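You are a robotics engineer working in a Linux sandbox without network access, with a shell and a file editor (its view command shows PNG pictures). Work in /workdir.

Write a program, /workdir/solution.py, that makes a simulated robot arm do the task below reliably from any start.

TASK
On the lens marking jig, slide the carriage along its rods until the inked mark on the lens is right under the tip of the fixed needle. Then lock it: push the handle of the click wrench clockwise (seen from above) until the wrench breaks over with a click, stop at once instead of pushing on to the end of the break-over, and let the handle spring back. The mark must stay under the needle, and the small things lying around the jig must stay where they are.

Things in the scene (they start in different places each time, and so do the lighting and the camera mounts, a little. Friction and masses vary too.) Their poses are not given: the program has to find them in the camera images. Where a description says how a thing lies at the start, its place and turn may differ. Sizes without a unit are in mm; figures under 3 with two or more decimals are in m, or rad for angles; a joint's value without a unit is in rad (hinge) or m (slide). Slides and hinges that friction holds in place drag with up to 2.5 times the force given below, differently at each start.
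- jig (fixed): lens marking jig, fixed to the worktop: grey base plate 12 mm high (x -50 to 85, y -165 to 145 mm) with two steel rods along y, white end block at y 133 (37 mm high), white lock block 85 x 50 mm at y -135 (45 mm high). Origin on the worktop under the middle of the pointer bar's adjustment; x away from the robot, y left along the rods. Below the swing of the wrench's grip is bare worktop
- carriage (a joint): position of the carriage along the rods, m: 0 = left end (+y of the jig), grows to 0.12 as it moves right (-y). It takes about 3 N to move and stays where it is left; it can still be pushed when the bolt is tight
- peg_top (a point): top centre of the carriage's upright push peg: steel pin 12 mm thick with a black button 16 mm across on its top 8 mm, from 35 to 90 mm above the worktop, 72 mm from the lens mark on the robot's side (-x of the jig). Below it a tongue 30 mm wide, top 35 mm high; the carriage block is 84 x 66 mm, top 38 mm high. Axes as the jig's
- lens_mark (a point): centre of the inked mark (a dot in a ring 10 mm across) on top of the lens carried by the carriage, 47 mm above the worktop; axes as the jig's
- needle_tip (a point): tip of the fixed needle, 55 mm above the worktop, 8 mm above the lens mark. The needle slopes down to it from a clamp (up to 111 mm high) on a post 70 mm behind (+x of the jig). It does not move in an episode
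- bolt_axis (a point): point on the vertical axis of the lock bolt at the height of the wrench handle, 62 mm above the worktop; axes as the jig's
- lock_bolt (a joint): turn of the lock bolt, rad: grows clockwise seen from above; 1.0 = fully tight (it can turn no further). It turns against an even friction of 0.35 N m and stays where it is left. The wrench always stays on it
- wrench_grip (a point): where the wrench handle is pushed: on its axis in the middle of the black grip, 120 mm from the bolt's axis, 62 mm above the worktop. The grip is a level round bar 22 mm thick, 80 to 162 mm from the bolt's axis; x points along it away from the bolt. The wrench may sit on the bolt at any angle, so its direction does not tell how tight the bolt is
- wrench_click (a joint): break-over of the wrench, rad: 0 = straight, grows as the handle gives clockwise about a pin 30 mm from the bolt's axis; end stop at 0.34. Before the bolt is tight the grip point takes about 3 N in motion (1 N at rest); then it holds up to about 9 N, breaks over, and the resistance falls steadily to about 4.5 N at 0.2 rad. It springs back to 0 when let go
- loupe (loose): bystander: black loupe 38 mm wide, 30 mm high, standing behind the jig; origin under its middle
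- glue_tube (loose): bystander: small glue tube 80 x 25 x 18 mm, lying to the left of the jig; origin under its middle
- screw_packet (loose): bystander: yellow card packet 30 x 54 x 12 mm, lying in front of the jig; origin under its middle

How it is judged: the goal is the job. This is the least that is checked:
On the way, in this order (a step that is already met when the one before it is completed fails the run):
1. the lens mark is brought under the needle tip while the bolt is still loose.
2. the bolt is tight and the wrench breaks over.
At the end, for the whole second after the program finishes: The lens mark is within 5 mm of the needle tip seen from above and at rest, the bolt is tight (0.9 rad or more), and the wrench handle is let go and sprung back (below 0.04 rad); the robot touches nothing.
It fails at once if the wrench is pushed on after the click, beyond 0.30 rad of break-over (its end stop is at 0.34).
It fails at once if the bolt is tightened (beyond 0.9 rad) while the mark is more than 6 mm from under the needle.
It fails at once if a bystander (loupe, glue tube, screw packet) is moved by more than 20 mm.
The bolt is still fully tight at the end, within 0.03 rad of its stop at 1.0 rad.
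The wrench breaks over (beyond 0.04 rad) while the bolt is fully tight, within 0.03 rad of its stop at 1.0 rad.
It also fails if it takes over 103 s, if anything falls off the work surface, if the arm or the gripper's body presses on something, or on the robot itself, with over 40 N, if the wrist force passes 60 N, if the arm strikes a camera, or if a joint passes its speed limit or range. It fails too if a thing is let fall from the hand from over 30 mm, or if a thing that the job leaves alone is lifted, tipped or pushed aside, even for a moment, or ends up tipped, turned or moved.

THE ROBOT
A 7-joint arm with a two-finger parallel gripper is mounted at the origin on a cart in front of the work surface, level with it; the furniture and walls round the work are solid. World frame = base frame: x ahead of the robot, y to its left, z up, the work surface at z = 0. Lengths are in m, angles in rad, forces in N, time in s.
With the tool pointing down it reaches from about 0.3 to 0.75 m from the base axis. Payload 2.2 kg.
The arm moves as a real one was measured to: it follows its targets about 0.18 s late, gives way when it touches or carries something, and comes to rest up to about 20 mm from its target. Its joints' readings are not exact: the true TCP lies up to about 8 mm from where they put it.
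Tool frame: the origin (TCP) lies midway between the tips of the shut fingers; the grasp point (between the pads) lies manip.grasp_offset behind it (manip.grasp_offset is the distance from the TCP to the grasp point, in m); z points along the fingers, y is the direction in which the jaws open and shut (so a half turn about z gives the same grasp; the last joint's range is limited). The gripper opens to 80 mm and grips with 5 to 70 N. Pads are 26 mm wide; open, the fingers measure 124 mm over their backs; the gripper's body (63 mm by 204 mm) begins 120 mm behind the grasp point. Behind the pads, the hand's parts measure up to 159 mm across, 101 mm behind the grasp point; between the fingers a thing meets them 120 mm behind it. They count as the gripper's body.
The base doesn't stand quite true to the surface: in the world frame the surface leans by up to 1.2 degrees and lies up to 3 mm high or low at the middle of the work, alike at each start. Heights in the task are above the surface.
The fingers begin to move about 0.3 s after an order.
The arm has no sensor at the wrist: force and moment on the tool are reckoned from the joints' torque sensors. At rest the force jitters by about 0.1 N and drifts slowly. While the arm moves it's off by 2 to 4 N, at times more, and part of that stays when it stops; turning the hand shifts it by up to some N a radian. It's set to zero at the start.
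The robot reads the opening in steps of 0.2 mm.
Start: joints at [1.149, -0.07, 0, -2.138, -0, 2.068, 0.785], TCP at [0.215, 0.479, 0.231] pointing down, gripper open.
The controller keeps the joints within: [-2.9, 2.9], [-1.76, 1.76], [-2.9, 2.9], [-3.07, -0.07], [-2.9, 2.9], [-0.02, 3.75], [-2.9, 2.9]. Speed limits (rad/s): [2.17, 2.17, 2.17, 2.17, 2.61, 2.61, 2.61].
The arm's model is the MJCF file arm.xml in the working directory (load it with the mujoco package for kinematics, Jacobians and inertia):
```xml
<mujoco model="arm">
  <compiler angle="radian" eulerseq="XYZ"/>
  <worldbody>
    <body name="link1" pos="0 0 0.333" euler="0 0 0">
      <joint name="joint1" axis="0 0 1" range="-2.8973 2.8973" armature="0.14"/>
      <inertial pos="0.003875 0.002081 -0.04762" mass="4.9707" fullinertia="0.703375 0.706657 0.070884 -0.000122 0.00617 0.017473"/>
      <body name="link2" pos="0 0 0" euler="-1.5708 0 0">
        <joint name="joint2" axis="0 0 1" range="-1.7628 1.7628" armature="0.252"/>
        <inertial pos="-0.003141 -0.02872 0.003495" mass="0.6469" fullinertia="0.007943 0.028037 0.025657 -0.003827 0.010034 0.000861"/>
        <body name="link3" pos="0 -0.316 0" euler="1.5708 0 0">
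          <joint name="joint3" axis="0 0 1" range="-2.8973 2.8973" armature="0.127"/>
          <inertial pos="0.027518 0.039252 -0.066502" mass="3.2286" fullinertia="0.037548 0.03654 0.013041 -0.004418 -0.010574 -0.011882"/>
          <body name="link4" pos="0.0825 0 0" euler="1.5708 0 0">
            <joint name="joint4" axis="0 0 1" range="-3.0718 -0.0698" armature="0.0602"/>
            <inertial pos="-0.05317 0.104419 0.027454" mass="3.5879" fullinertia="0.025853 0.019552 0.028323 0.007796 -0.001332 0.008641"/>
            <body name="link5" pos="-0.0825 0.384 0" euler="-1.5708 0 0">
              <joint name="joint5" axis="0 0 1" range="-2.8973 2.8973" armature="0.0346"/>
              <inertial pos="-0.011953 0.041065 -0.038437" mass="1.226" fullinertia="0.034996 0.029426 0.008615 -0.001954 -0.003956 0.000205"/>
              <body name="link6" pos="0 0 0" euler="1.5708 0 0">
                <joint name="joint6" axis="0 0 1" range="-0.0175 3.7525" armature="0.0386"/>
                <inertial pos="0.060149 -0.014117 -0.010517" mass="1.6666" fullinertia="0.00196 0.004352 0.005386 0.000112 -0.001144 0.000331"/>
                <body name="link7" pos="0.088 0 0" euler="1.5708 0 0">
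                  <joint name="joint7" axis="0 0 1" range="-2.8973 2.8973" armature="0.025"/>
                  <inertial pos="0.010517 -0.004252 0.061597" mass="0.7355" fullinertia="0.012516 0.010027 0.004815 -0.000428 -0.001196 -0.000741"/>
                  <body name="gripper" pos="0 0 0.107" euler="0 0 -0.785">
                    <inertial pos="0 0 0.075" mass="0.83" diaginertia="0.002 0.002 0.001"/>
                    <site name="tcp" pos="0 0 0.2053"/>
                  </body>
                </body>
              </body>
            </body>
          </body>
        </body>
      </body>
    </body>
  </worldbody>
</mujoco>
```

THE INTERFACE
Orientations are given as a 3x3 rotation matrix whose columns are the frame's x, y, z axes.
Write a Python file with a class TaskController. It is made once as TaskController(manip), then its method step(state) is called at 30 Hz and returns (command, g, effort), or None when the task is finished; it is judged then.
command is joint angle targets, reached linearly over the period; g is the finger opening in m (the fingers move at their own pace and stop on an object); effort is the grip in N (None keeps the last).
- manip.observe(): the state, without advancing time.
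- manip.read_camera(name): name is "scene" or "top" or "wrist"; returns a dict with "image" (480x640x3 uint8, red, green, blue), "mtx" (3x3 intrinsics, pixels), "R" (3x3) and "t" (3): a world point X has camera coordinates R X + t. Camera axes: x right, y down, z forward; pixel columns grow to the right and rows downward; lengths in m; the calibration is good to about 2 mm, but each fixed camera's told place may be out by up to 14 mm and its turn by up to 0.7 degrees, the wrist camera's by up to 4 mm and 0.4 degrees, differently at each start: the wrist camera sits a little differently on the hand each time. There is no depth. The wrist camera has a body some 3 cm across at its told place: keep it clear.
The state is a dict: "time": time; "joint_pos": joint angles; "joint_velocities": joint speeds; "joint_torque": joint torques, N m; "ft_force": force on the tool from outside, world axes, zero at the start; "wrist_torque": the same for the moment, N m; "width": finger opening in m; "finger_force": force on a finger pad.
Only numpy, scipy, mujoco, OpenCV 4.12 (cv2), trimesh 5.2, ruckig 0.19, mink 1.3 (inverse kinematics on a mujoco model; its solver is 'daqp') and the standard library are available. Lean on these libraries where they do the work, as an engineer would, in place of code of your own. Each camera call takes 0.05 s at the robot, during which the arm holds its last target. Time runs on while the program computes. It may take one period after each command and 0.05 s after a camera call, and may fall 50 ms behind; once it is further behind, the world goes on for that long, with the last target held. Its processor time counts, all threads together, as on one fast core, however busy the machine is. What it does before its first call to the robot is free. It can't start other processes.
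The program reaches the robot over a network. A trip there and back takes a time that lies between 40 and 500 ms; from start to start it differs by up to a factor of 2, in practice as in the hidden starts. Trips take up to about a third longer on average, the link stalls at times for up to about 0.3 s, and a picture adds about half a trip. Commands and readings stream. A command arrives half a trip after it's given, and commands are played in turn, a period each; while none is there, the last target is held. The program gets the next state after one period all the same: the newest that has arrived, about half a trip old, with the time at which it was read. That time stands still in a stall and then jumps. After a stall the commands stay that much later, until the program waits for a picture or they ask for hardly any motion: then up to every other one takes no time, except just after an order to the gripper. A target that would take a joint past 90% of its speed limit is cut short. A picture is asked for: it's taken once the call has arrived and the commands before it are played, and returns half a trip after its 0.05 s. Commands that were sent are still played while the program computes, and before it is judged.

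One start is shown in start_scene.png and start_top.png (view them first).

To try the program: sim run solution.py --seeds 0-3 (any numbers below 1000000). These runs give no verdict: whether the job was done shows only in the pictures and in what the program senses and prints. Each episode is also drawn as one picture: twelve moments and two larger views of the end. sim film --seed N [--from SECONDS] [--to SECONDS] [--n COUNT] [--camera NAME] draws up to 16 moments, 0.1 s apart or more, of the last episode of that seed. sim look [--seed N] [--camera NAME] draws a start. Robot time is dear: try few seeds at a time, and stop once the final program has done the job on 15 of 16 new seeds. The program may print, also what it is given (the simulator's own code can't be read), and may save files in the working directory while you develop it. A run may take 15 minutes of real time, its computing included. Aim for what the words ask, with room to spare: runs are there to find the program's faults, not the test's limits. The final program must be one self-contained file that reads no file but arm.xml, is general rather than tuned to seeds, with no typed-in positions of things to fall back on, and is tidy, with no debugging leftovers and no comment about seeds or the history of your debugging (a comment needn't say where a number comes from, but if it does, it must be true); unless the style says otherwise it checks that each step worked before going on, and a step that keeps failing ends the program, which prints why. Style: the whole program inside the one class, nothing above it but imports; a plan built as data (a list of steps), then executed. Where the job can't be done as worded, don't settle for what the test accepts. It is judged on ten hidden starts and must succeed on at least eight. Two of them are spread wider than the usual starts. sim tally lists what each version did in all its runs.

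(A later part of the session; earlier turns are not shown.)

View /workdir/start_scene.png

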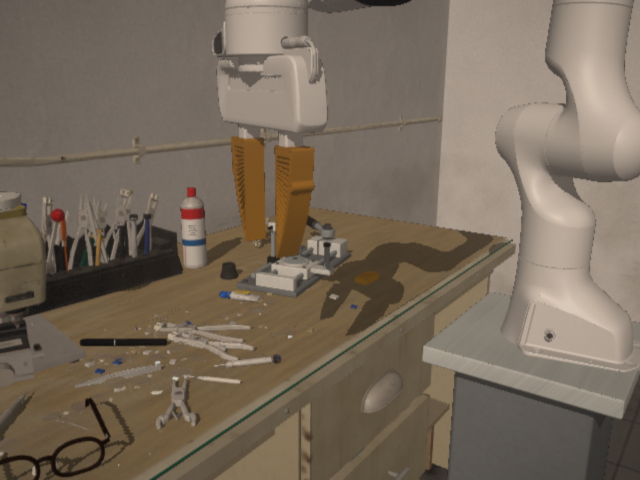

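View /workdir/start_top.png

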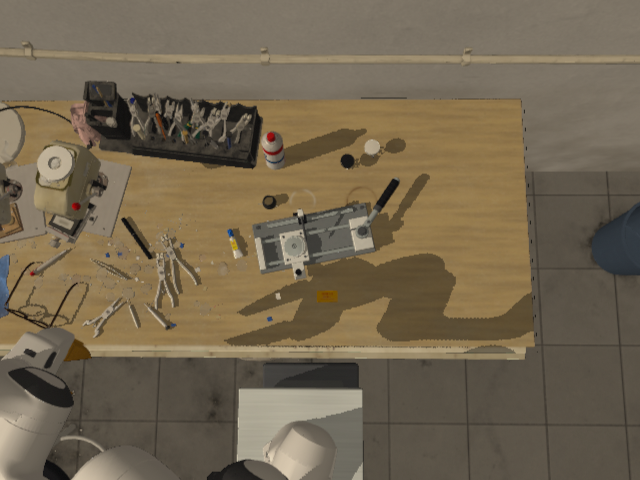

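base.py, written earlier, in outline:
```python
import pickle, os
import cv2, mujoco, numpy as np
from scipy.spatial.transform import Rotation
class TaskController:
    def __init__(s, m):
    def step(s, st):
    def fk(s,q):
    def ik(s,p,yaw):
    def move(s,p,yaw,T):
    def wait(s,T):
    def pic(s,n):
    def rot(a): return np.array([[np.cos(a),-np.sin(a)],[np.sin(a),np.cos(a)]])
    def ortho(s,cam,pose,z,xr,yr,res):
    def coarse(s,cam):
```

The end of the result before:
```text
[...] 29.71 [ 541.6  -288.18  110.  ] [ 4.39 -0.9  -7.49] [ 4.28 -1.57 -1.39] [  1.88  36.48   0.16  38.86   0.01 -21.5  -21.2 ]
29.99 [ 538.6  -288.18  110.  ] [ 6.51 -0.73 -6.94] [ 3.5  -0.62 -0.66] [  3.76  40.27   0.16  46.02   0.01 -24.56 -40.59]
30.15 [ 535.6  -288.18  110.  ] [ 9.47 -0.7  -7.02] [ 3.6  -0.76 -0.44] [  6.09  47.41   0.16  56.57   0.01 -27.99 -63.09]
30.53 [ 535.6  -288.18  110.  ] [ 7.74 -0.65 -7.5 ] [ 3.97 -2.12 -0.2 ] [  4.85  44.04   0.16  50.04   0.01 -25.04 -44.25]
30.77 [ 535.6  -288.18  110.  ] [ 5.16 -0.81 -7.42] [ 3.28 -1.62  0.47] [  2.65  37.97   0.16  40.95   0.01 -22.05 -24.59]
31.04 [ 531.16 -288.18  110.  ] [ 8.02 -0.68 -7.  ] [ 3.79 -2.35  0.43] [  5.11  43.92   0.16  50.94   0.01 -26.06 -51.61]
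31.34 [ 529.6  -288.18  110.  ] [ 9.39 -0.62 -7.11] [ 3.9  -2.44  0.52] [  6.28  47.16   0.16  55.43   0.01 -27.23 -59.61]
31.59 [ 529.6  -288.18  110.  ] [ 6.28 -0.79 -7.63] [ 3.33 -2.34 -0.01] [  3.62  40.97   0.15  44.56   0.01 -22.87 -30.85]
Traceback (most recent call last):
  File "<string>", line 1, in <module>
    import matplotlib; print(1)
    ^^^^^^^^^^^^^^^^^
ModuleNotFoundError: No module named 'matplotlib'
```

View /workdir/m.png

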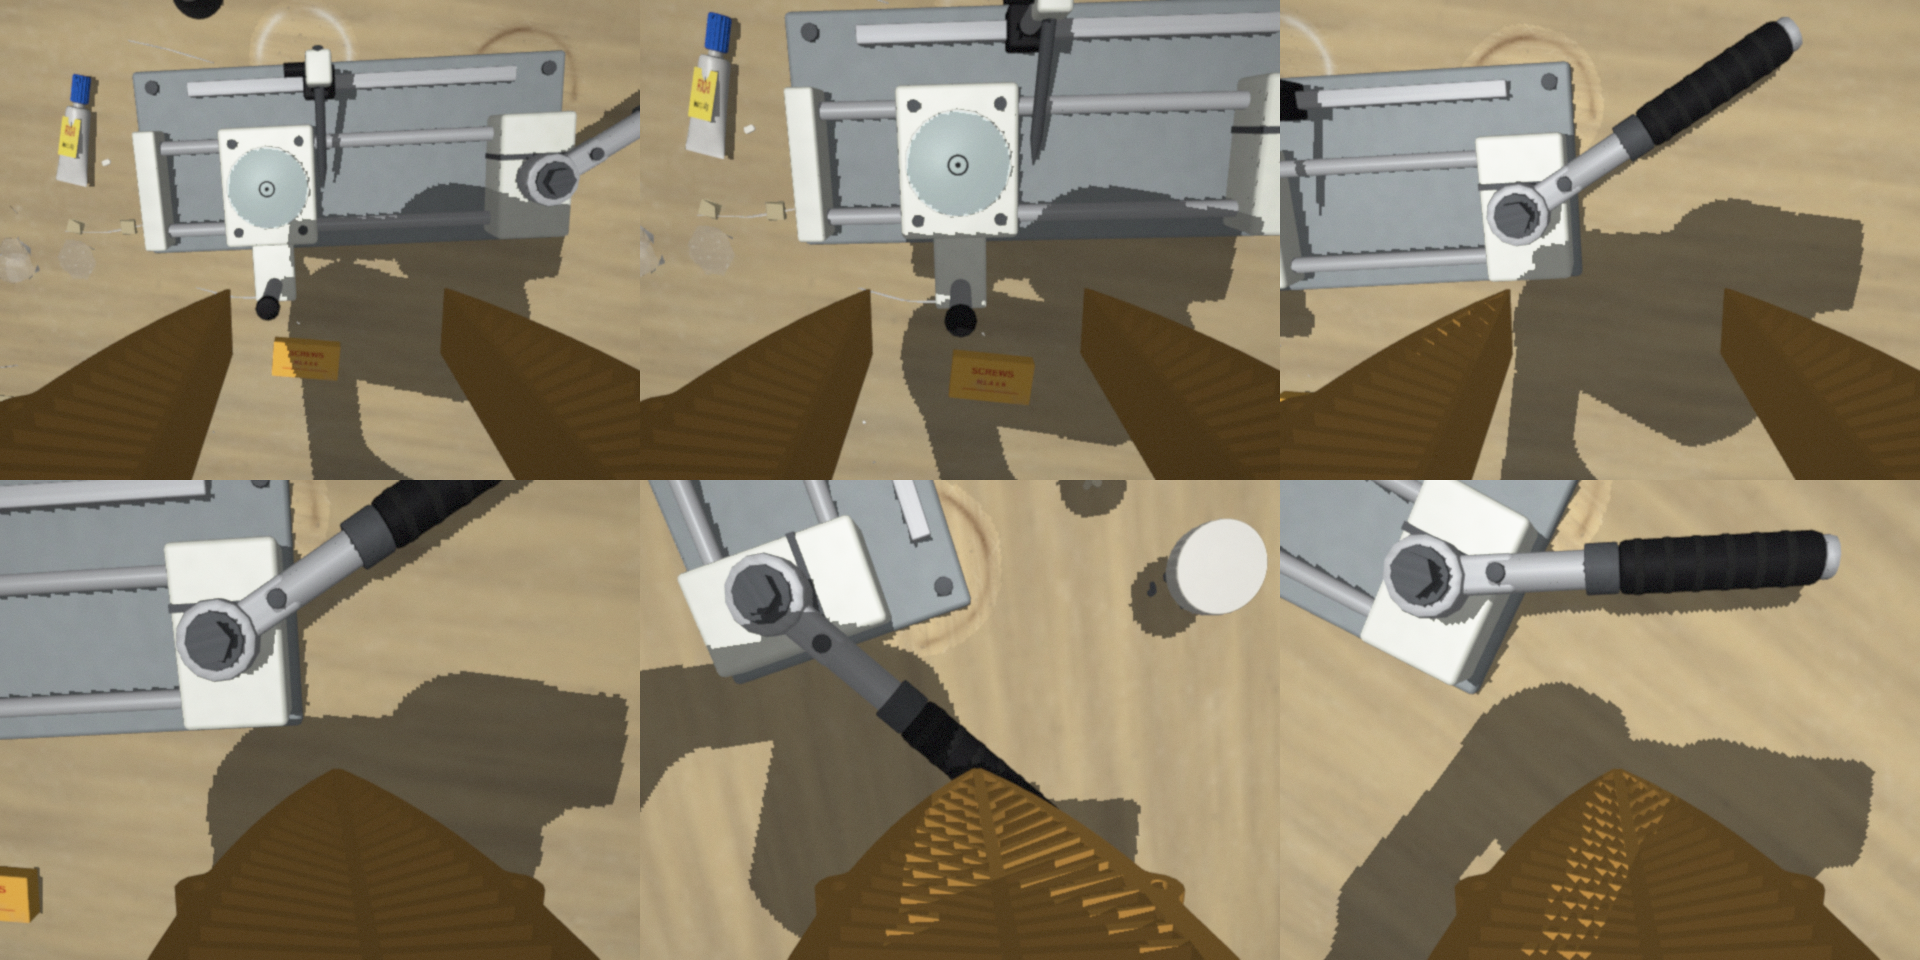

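```bash
cd /workdir; cat > ba.py <<'E'
import cv2,pickle,numpy as np
from scipy.optimize import least_squares
from scipy.spatial.transform import Rotation as Ro
from base import TaskController as T
np.set_printoptions(precision=1,suppress=True,linewidth=200)
P=pickle.load(open('d/probe_1.pkl','rb'))['pics'][1:]
def blob(i,u,v,r):
    g=np.log(cv2.GaussianBlur(P[i]['image'].astype(np.float32).mean(2),(0,0),.7)+5);a=np.linspace(0,6.283,48,endpoint=False);best=(-9,)
    from scipy.ndimage import map_coordinates as mc
    from scipy.optimize import minimize
    f=lambda p:-np.mean(np.tanh(mc(g,[p[1]+(p[2]+1)*np.sin(a),p[0]+(p[2]+1)*np.cos(a)],order=1)-mc(g,[p[1]+(p[2]-1)*np.sin(a),p[0]+(p[2]-1)*np.cos(a)],order=1)))
    x0=np.array([u,v,r],float);o=minimize(f,x0,method='Nelder-Mead',options=dict(initial_simplex=np.vstack([x0,x0+np.eye(3)])));return o.x
obs={'c1':[(0,133.5,73),(1,146,13)],'c2':[(0,565,50.5),(2,290,61)],'c3':[(0,147,252),(1,160,243)],
's1':[(0,152,88,7),(1,170,32,9)],'s2':[(0,548,68,7),(2,269,81,8),(4,304,106,10)],
'k1':[(0,232,144,5),(1,274,106,6)],'k2':[(0,300,141,5),(1,360,103,6)],'k3':[(0,238,233,5),(1,278,221,6)],'k4':[(0,303,230,5),(1,361,219,6)],
'mark':[(0,267,189,8.5),(1,318,165,11)],'peg':[(0,267,308,12),(1,320,320,16)],
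'bolt':[(0,555,181,20),(2,235,216,24),(3,214,160,30),(4,121,114,29),(5,139,93,28)],
'pin':[(0,597,154,7),(2,284,184,8),(3,277,118,10),(4,181,163,10),(5,215,92,10)],
'tip':[(0,323,188),(1,395,166)],'cl':[(0,307,84),(1,397,11)],'cr':[(0,331,83),(1,432,10)],
'b1':[(2,196,138),(3,165,64)],'b2':[(2,280,134),(3,276,58),(4,249,136),(5,250,43),(0,575,112)],'b3':[(3,185,248),(2,209,280),(4,38,97),(5,81,157)],'b4':[(3,288,244),(5,176,205)]}
for k in obs:
    obs[k]=[(o[0],*blob(*o)) if len(o)==4 else o for o in obs[k]]
names=list(obs);known={'c1':[85,145,12],'c2':[85,-165,12],'c3':[-50,145,12]}
def cams(x):
    Rj=Ro.from_rotvec(x[3:6]).as_matrix();out=[]
    for i,p in enumerate(P):
        d=x[12+6*i:18+6*i]+x[6:12];Rd=Ro.from_rotvec(d[3:]).as_matrix()
        out.append((Rd@p['R']@Rj,Rd@(p['R']@x[:3]+p['t'])+d[:3]))
    return out
def res(x):
    C=cams(x);X=x[49:].reshape(-1,3);r=[]
    for n,Xi in zip(names,X):
        for o in obs[n]:
            c=C[o[0]][0]@Xi+C[o[0]][1];c=c/c[2];c[:2]*=1+x[48]*(c[0]**2+c[1]**2);r+=list(((P[0]['mtx']@c)[:2]-o[1:3])*(3 if len(o)==4 else 1))
    for n,Xi in zip(names,X):
        if n in known:r+=list((Xi*1e3-known[n])*3)
        if n=='mark':r+=[3*(Xi[2]*1e3-47)]
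        if n=='peg':r+=[3*(Xi[2]*1e3-90)]
    return np.r_[r,x[6:12]/([.003]*3+[.005]*3),x[12:48]/(([.001]*3+[.002]*3)*6),x[48]/.05]
x=np.r_[.56,-.035,0,0,0,.157,np.zeros(43),np.tile([0,0,.04],len(names))]
o=least_squares(res,x);x=o.x;print(o.cost,x[:12]*1e3,x[12:48].reshape(6,6)*1e3,x[48]);C=cams(x)
for n,X in zip(names,x[49:].reshape(-1,3)):print(n,X*1e3,[round(o[3]*(C[o[0]][0]@X+C[o[0]][1])[2]/.5158,1) for o in obs[n] if len(o)==4])
def O(i,z,xr,yr,res):
    im=T.ortho(dict(P[i],R=C[i][0],t=C[i][1]),np.zeros(3),z,xr,yr,res)[...,::-1];im=(255*(im/255)**.7).astype(np.uint8).copy()
    for a in range(-30,30):
        u=round((yr[1]-a/100)/res);v=round((xr[1]-a/100)/res)
        cv2.putText(im,str(a),(u-8,12),0,.4,(0,0,255));cv2.putText(im,str(a),(0,v+4),0,.4,(0,0,255))
        for b in range(-30,30):cv2.circle(im,(u,round((xr[1]-b/100)/res)),1,(0,0,255),-1)
    return im
cv2.imwrite('m.png',np.vstack([np.hstack([O(1,.038,(-.09,.09),(-.03,.15),.0002),O(0,.055,(-.06,.12),(-.09,.09),.0002)]),np.hstack([O(2,.062,(-.05,.13),(-.28,-.1),.0002),O(3,.045,(-.07,.11),(-.25,-.07),.0002)])]))
E
python ba.py
```

View /workdir/m.png

```text
34.66479410926038 [556.9 -44.3  -0.7 -51.7  94.7 171.4  -1.4   1.1   0.2  -3.9   3.  -13.1] [[ 0.6 -0.7 -0.6  2.2  1.2 -1.7]
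 [-1.4 -1.2 -0.9  1.4 -1.  -0.4]
 [ 0.9  0.8 -0.2 -0.9  0.2 -0.3]
 [-0.3  0.9 -0.3 -1.2 -0.4  0.2]
 [ 0.3 -0.4  0.8 -1.   0.4  0.3]
 [-0.2  0.8  1.2 -1.1 -0.  -0.2]] 0.023963055521824636
c1 [ 84.8 145.1  12. ] []
c2 [  85.1 -165.2   12. ] []
c3 [-49.8 145.1  12. ] []
s1 [ 72.3 130.   18.4] [np.float64(5.3), np.float64(5.4)]
s2 [  73.3 -153.    15.4] [np.float64(5.3), np.float64(5.1), np.float64(5.0)]
k1 [28.2 68.9 44. ] [np.float64(3.3), np.float64(3.4)]
k2 [28.6 23.1 43.6] [np.float64(3.1), np.float64(3.3)]
k3 [-33.2  68.   42.1] [np.float64(3.2), np.float64(3.2)]
k4 [-32.6  22.5  42.2] [np.float64(3.1), np.float64(3.3)]
mark [-3.  45.8 47.1] [np.float64(5.9), np.float64(5.8)]
peg [-76.   43.4  89.9] [np.float64(7.3), np.float64(7.4)]
bolt [  -3.9 -138.    68.8] [np.float64(12.0), np.float64(11.7), np.float64(11.8), np.float64(12.1), np.float64(12.1)]
pin [  11.5 -163.3   66.9] [np.float64(4.1), np.float64(4.0), np.float64(4.0), np.float64(3.9), np.float64(4.1)]
tip [-4.1  6.6 64. ] []
cl [ 53.4  12.7 114.4] []
cr [ 53.1  -0.3 115.5] []
b1 [  39.2 -112.7   41.8] []
b2 [  40.2 -160.7   38.9] []
b3 [ -42.8 -114.    36.1] []
b4 [ -43.  -161.7   30.4] []
```

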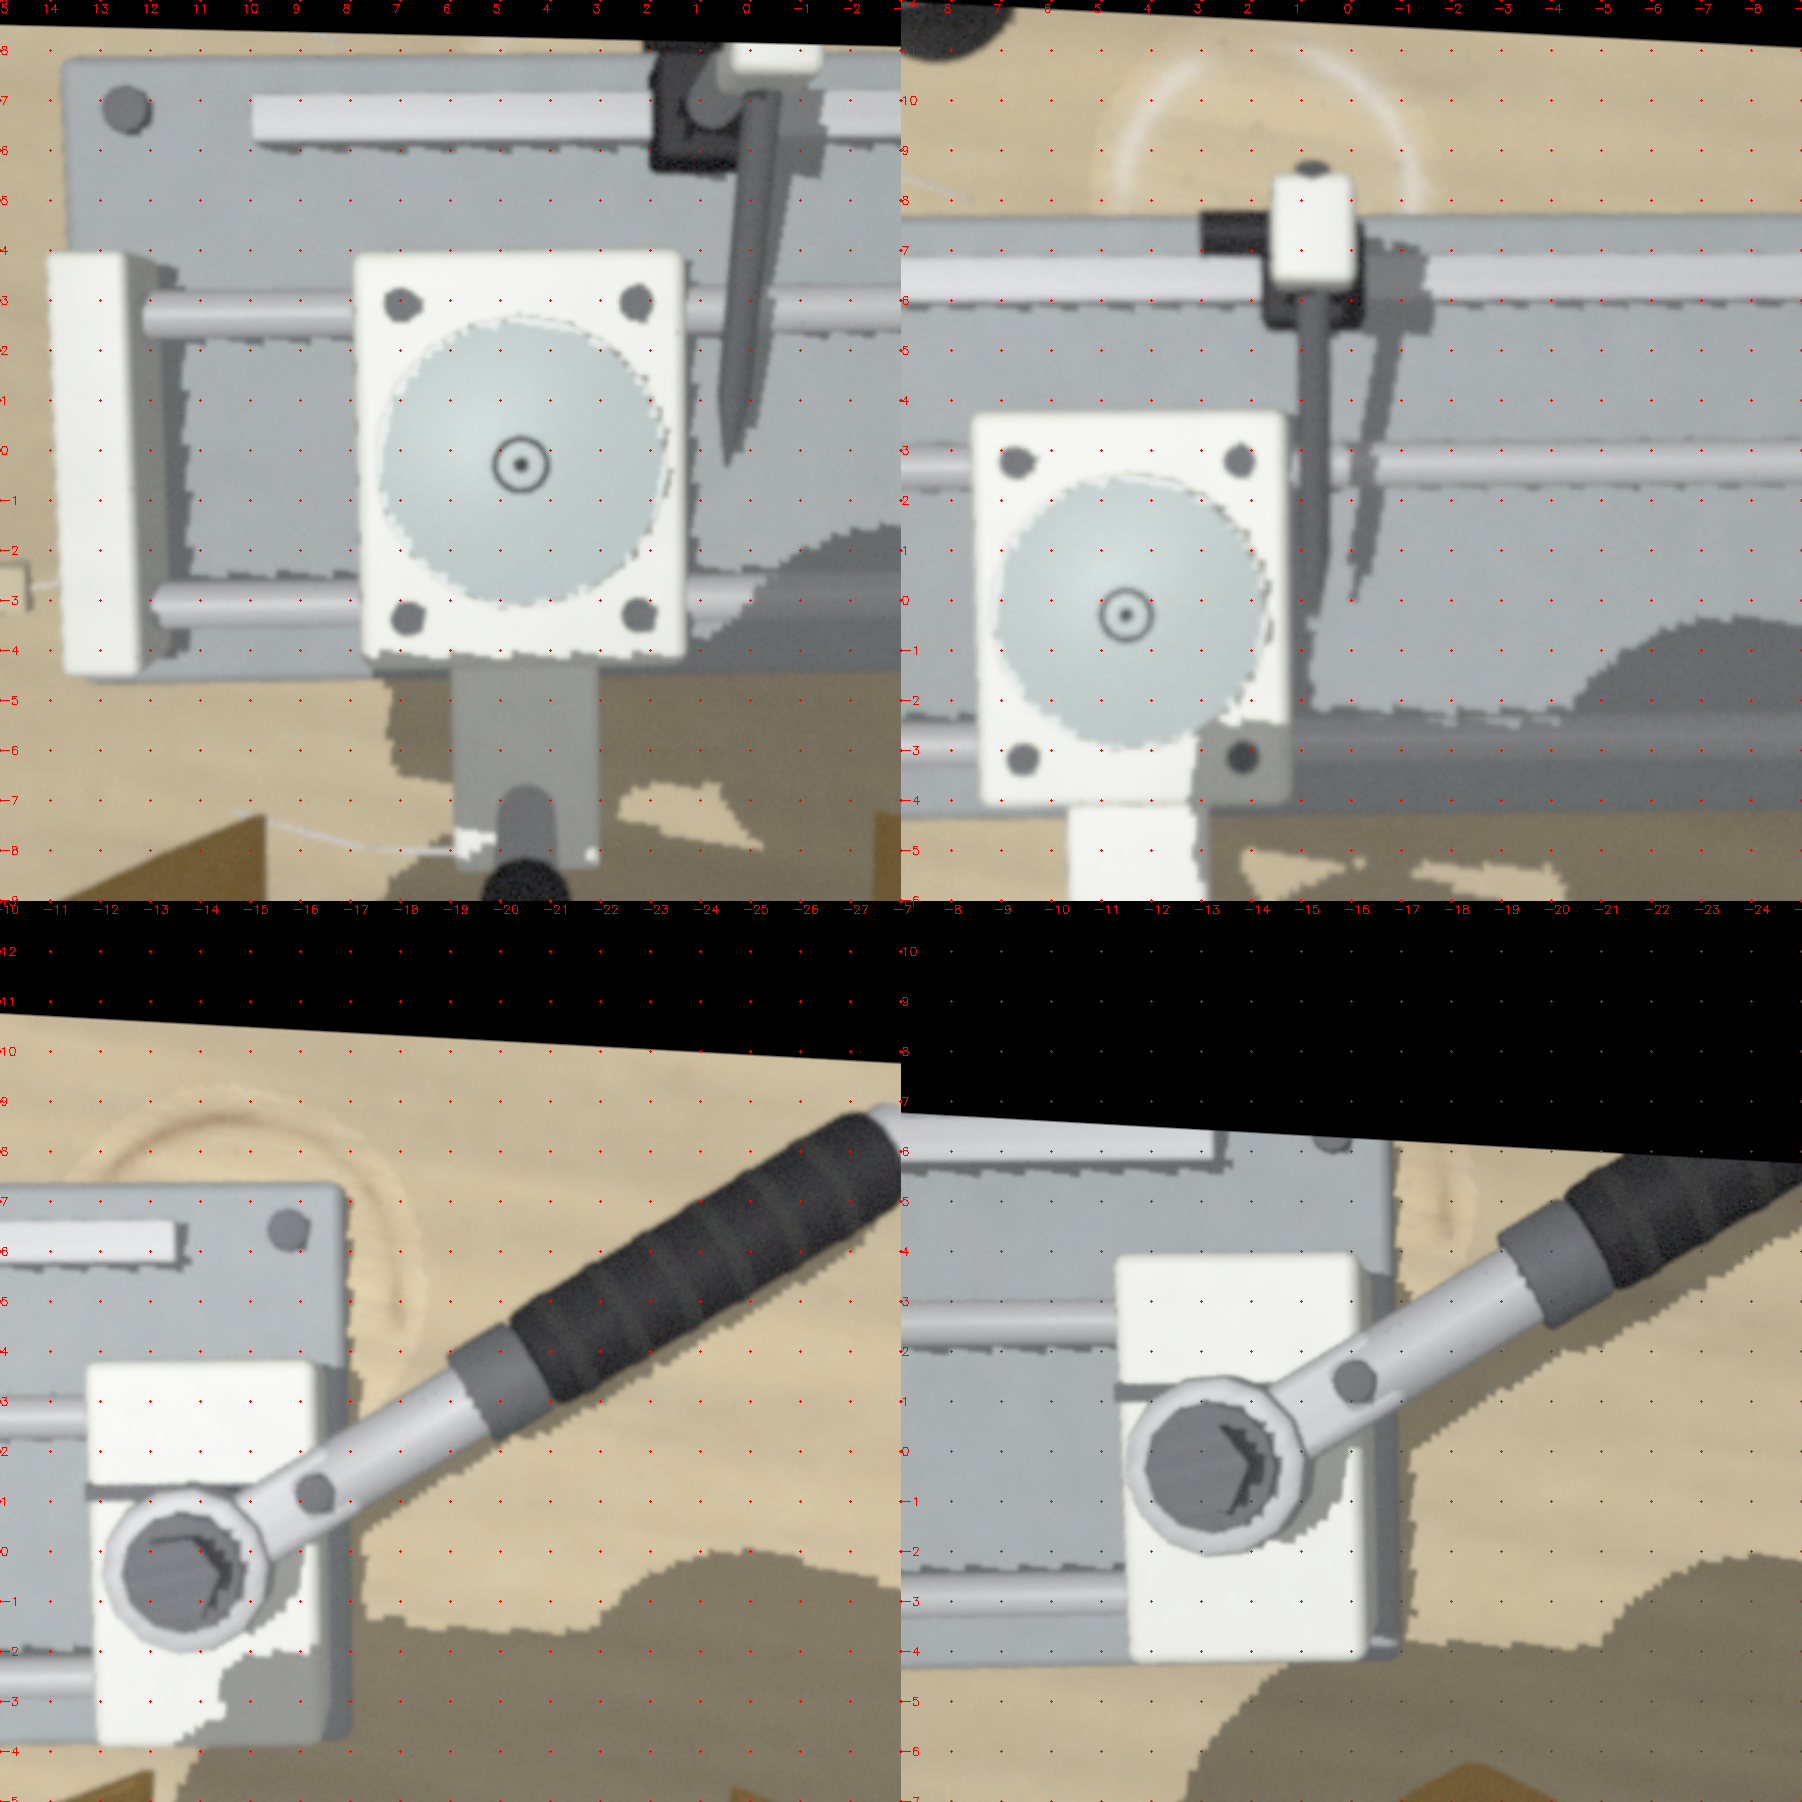

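```bash
cd /workdir; sed -i "s/'c3':\[-50,145,12\]}/'c3':[-50,145,12],'b1':[42.5,-110,45],'b2':[42.5,-160,45],'b3':[-42.5,-110,45],'b4':[-42.5,-160,45]}/; s/known\[n\])\*3/known[n])*.7/; s/x\[48\]\/.05\]/x[48]\/.05,x[3:5]\/.005]/" ba.py; python ba.py
```

View /workdir/m.png

```text
36.56862410829722 [557.5 -44.6  -4.6   1.4   2.5 176.5  -1.3   0.5   0.1  -4.    3.3 -14. ] [[ 0.8 -0.9 -0.3  1.9  2.  -0.1]
 [-0.5 -1.2 -1.4  1.5 -0.4 -1.5]
 [ 0.5  0.8  0.1 -0.9 -0.2 -0.7]
 [-0.8  0.9 -0.2 -1.1 -0.7  0.2]
 [ 0.3 -0.3  0.8 -1.1  0.2 -0.1]
 [-0.5  0.7  1.1 -0.9 -0.4 -0. ]] 0.021438188677686595
c1 [ 83.2 143.4  11.1] []
c2 [  84.9 -165.6   12. ] []
c3 [-49.1 147.7  12.7] []
s1 [ 73.1 131.6   9.1] [np.float64(5.3), np.float64(5.4)]
s2 [  73.3 -152.6   17. ] [np.float64(5.3), np.float64(5.1), np.float64(5.1)]
k1 [31.4 72.3 38.8] [np.float64(3.3), np.float64(3.4)]
k2 [31.6 26.  39.6] [np.float64(3.1), np.float64(3.3)]
k3 [-31.   72.   40.2] [np.float64(3.2), np.float64(3.2)]
k4 [-30.5  25.7  42.7] [np.float64(3.1), np.float64(3.3)]
mark [ 0.3 49.2 47. ] [np.float64(6.0), np.float64(5.8)]
peg [-71.3  49.6  90. ] [np.float64(7.5), np.float64(7.7)]
bolt [   1.2 -134.5   77.5] [np.float64(12.1), np.float64(11.8), np.float64(11.9), np.float64(12.1), np.float64(12.2)]
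pin [  16.3 -160.2   75.2] [np.float64(4.2), np.float64(4.0), np.float64(4.0), np.float64(3.9), np.float64(4.1)]
tip [ 0.5 10.4 63.4] []
cl [ 63.4  18.4 109.2] []
cr [ 63.2   5.3 110.8] []
b1 [  41.9 -110.6   44.9] []
b2 [  42.4 -159.1   44.5] []
b3 [ -41.6 -110.9   45.3] []
b4 [ -41.7 -159.9   44.7] []
```

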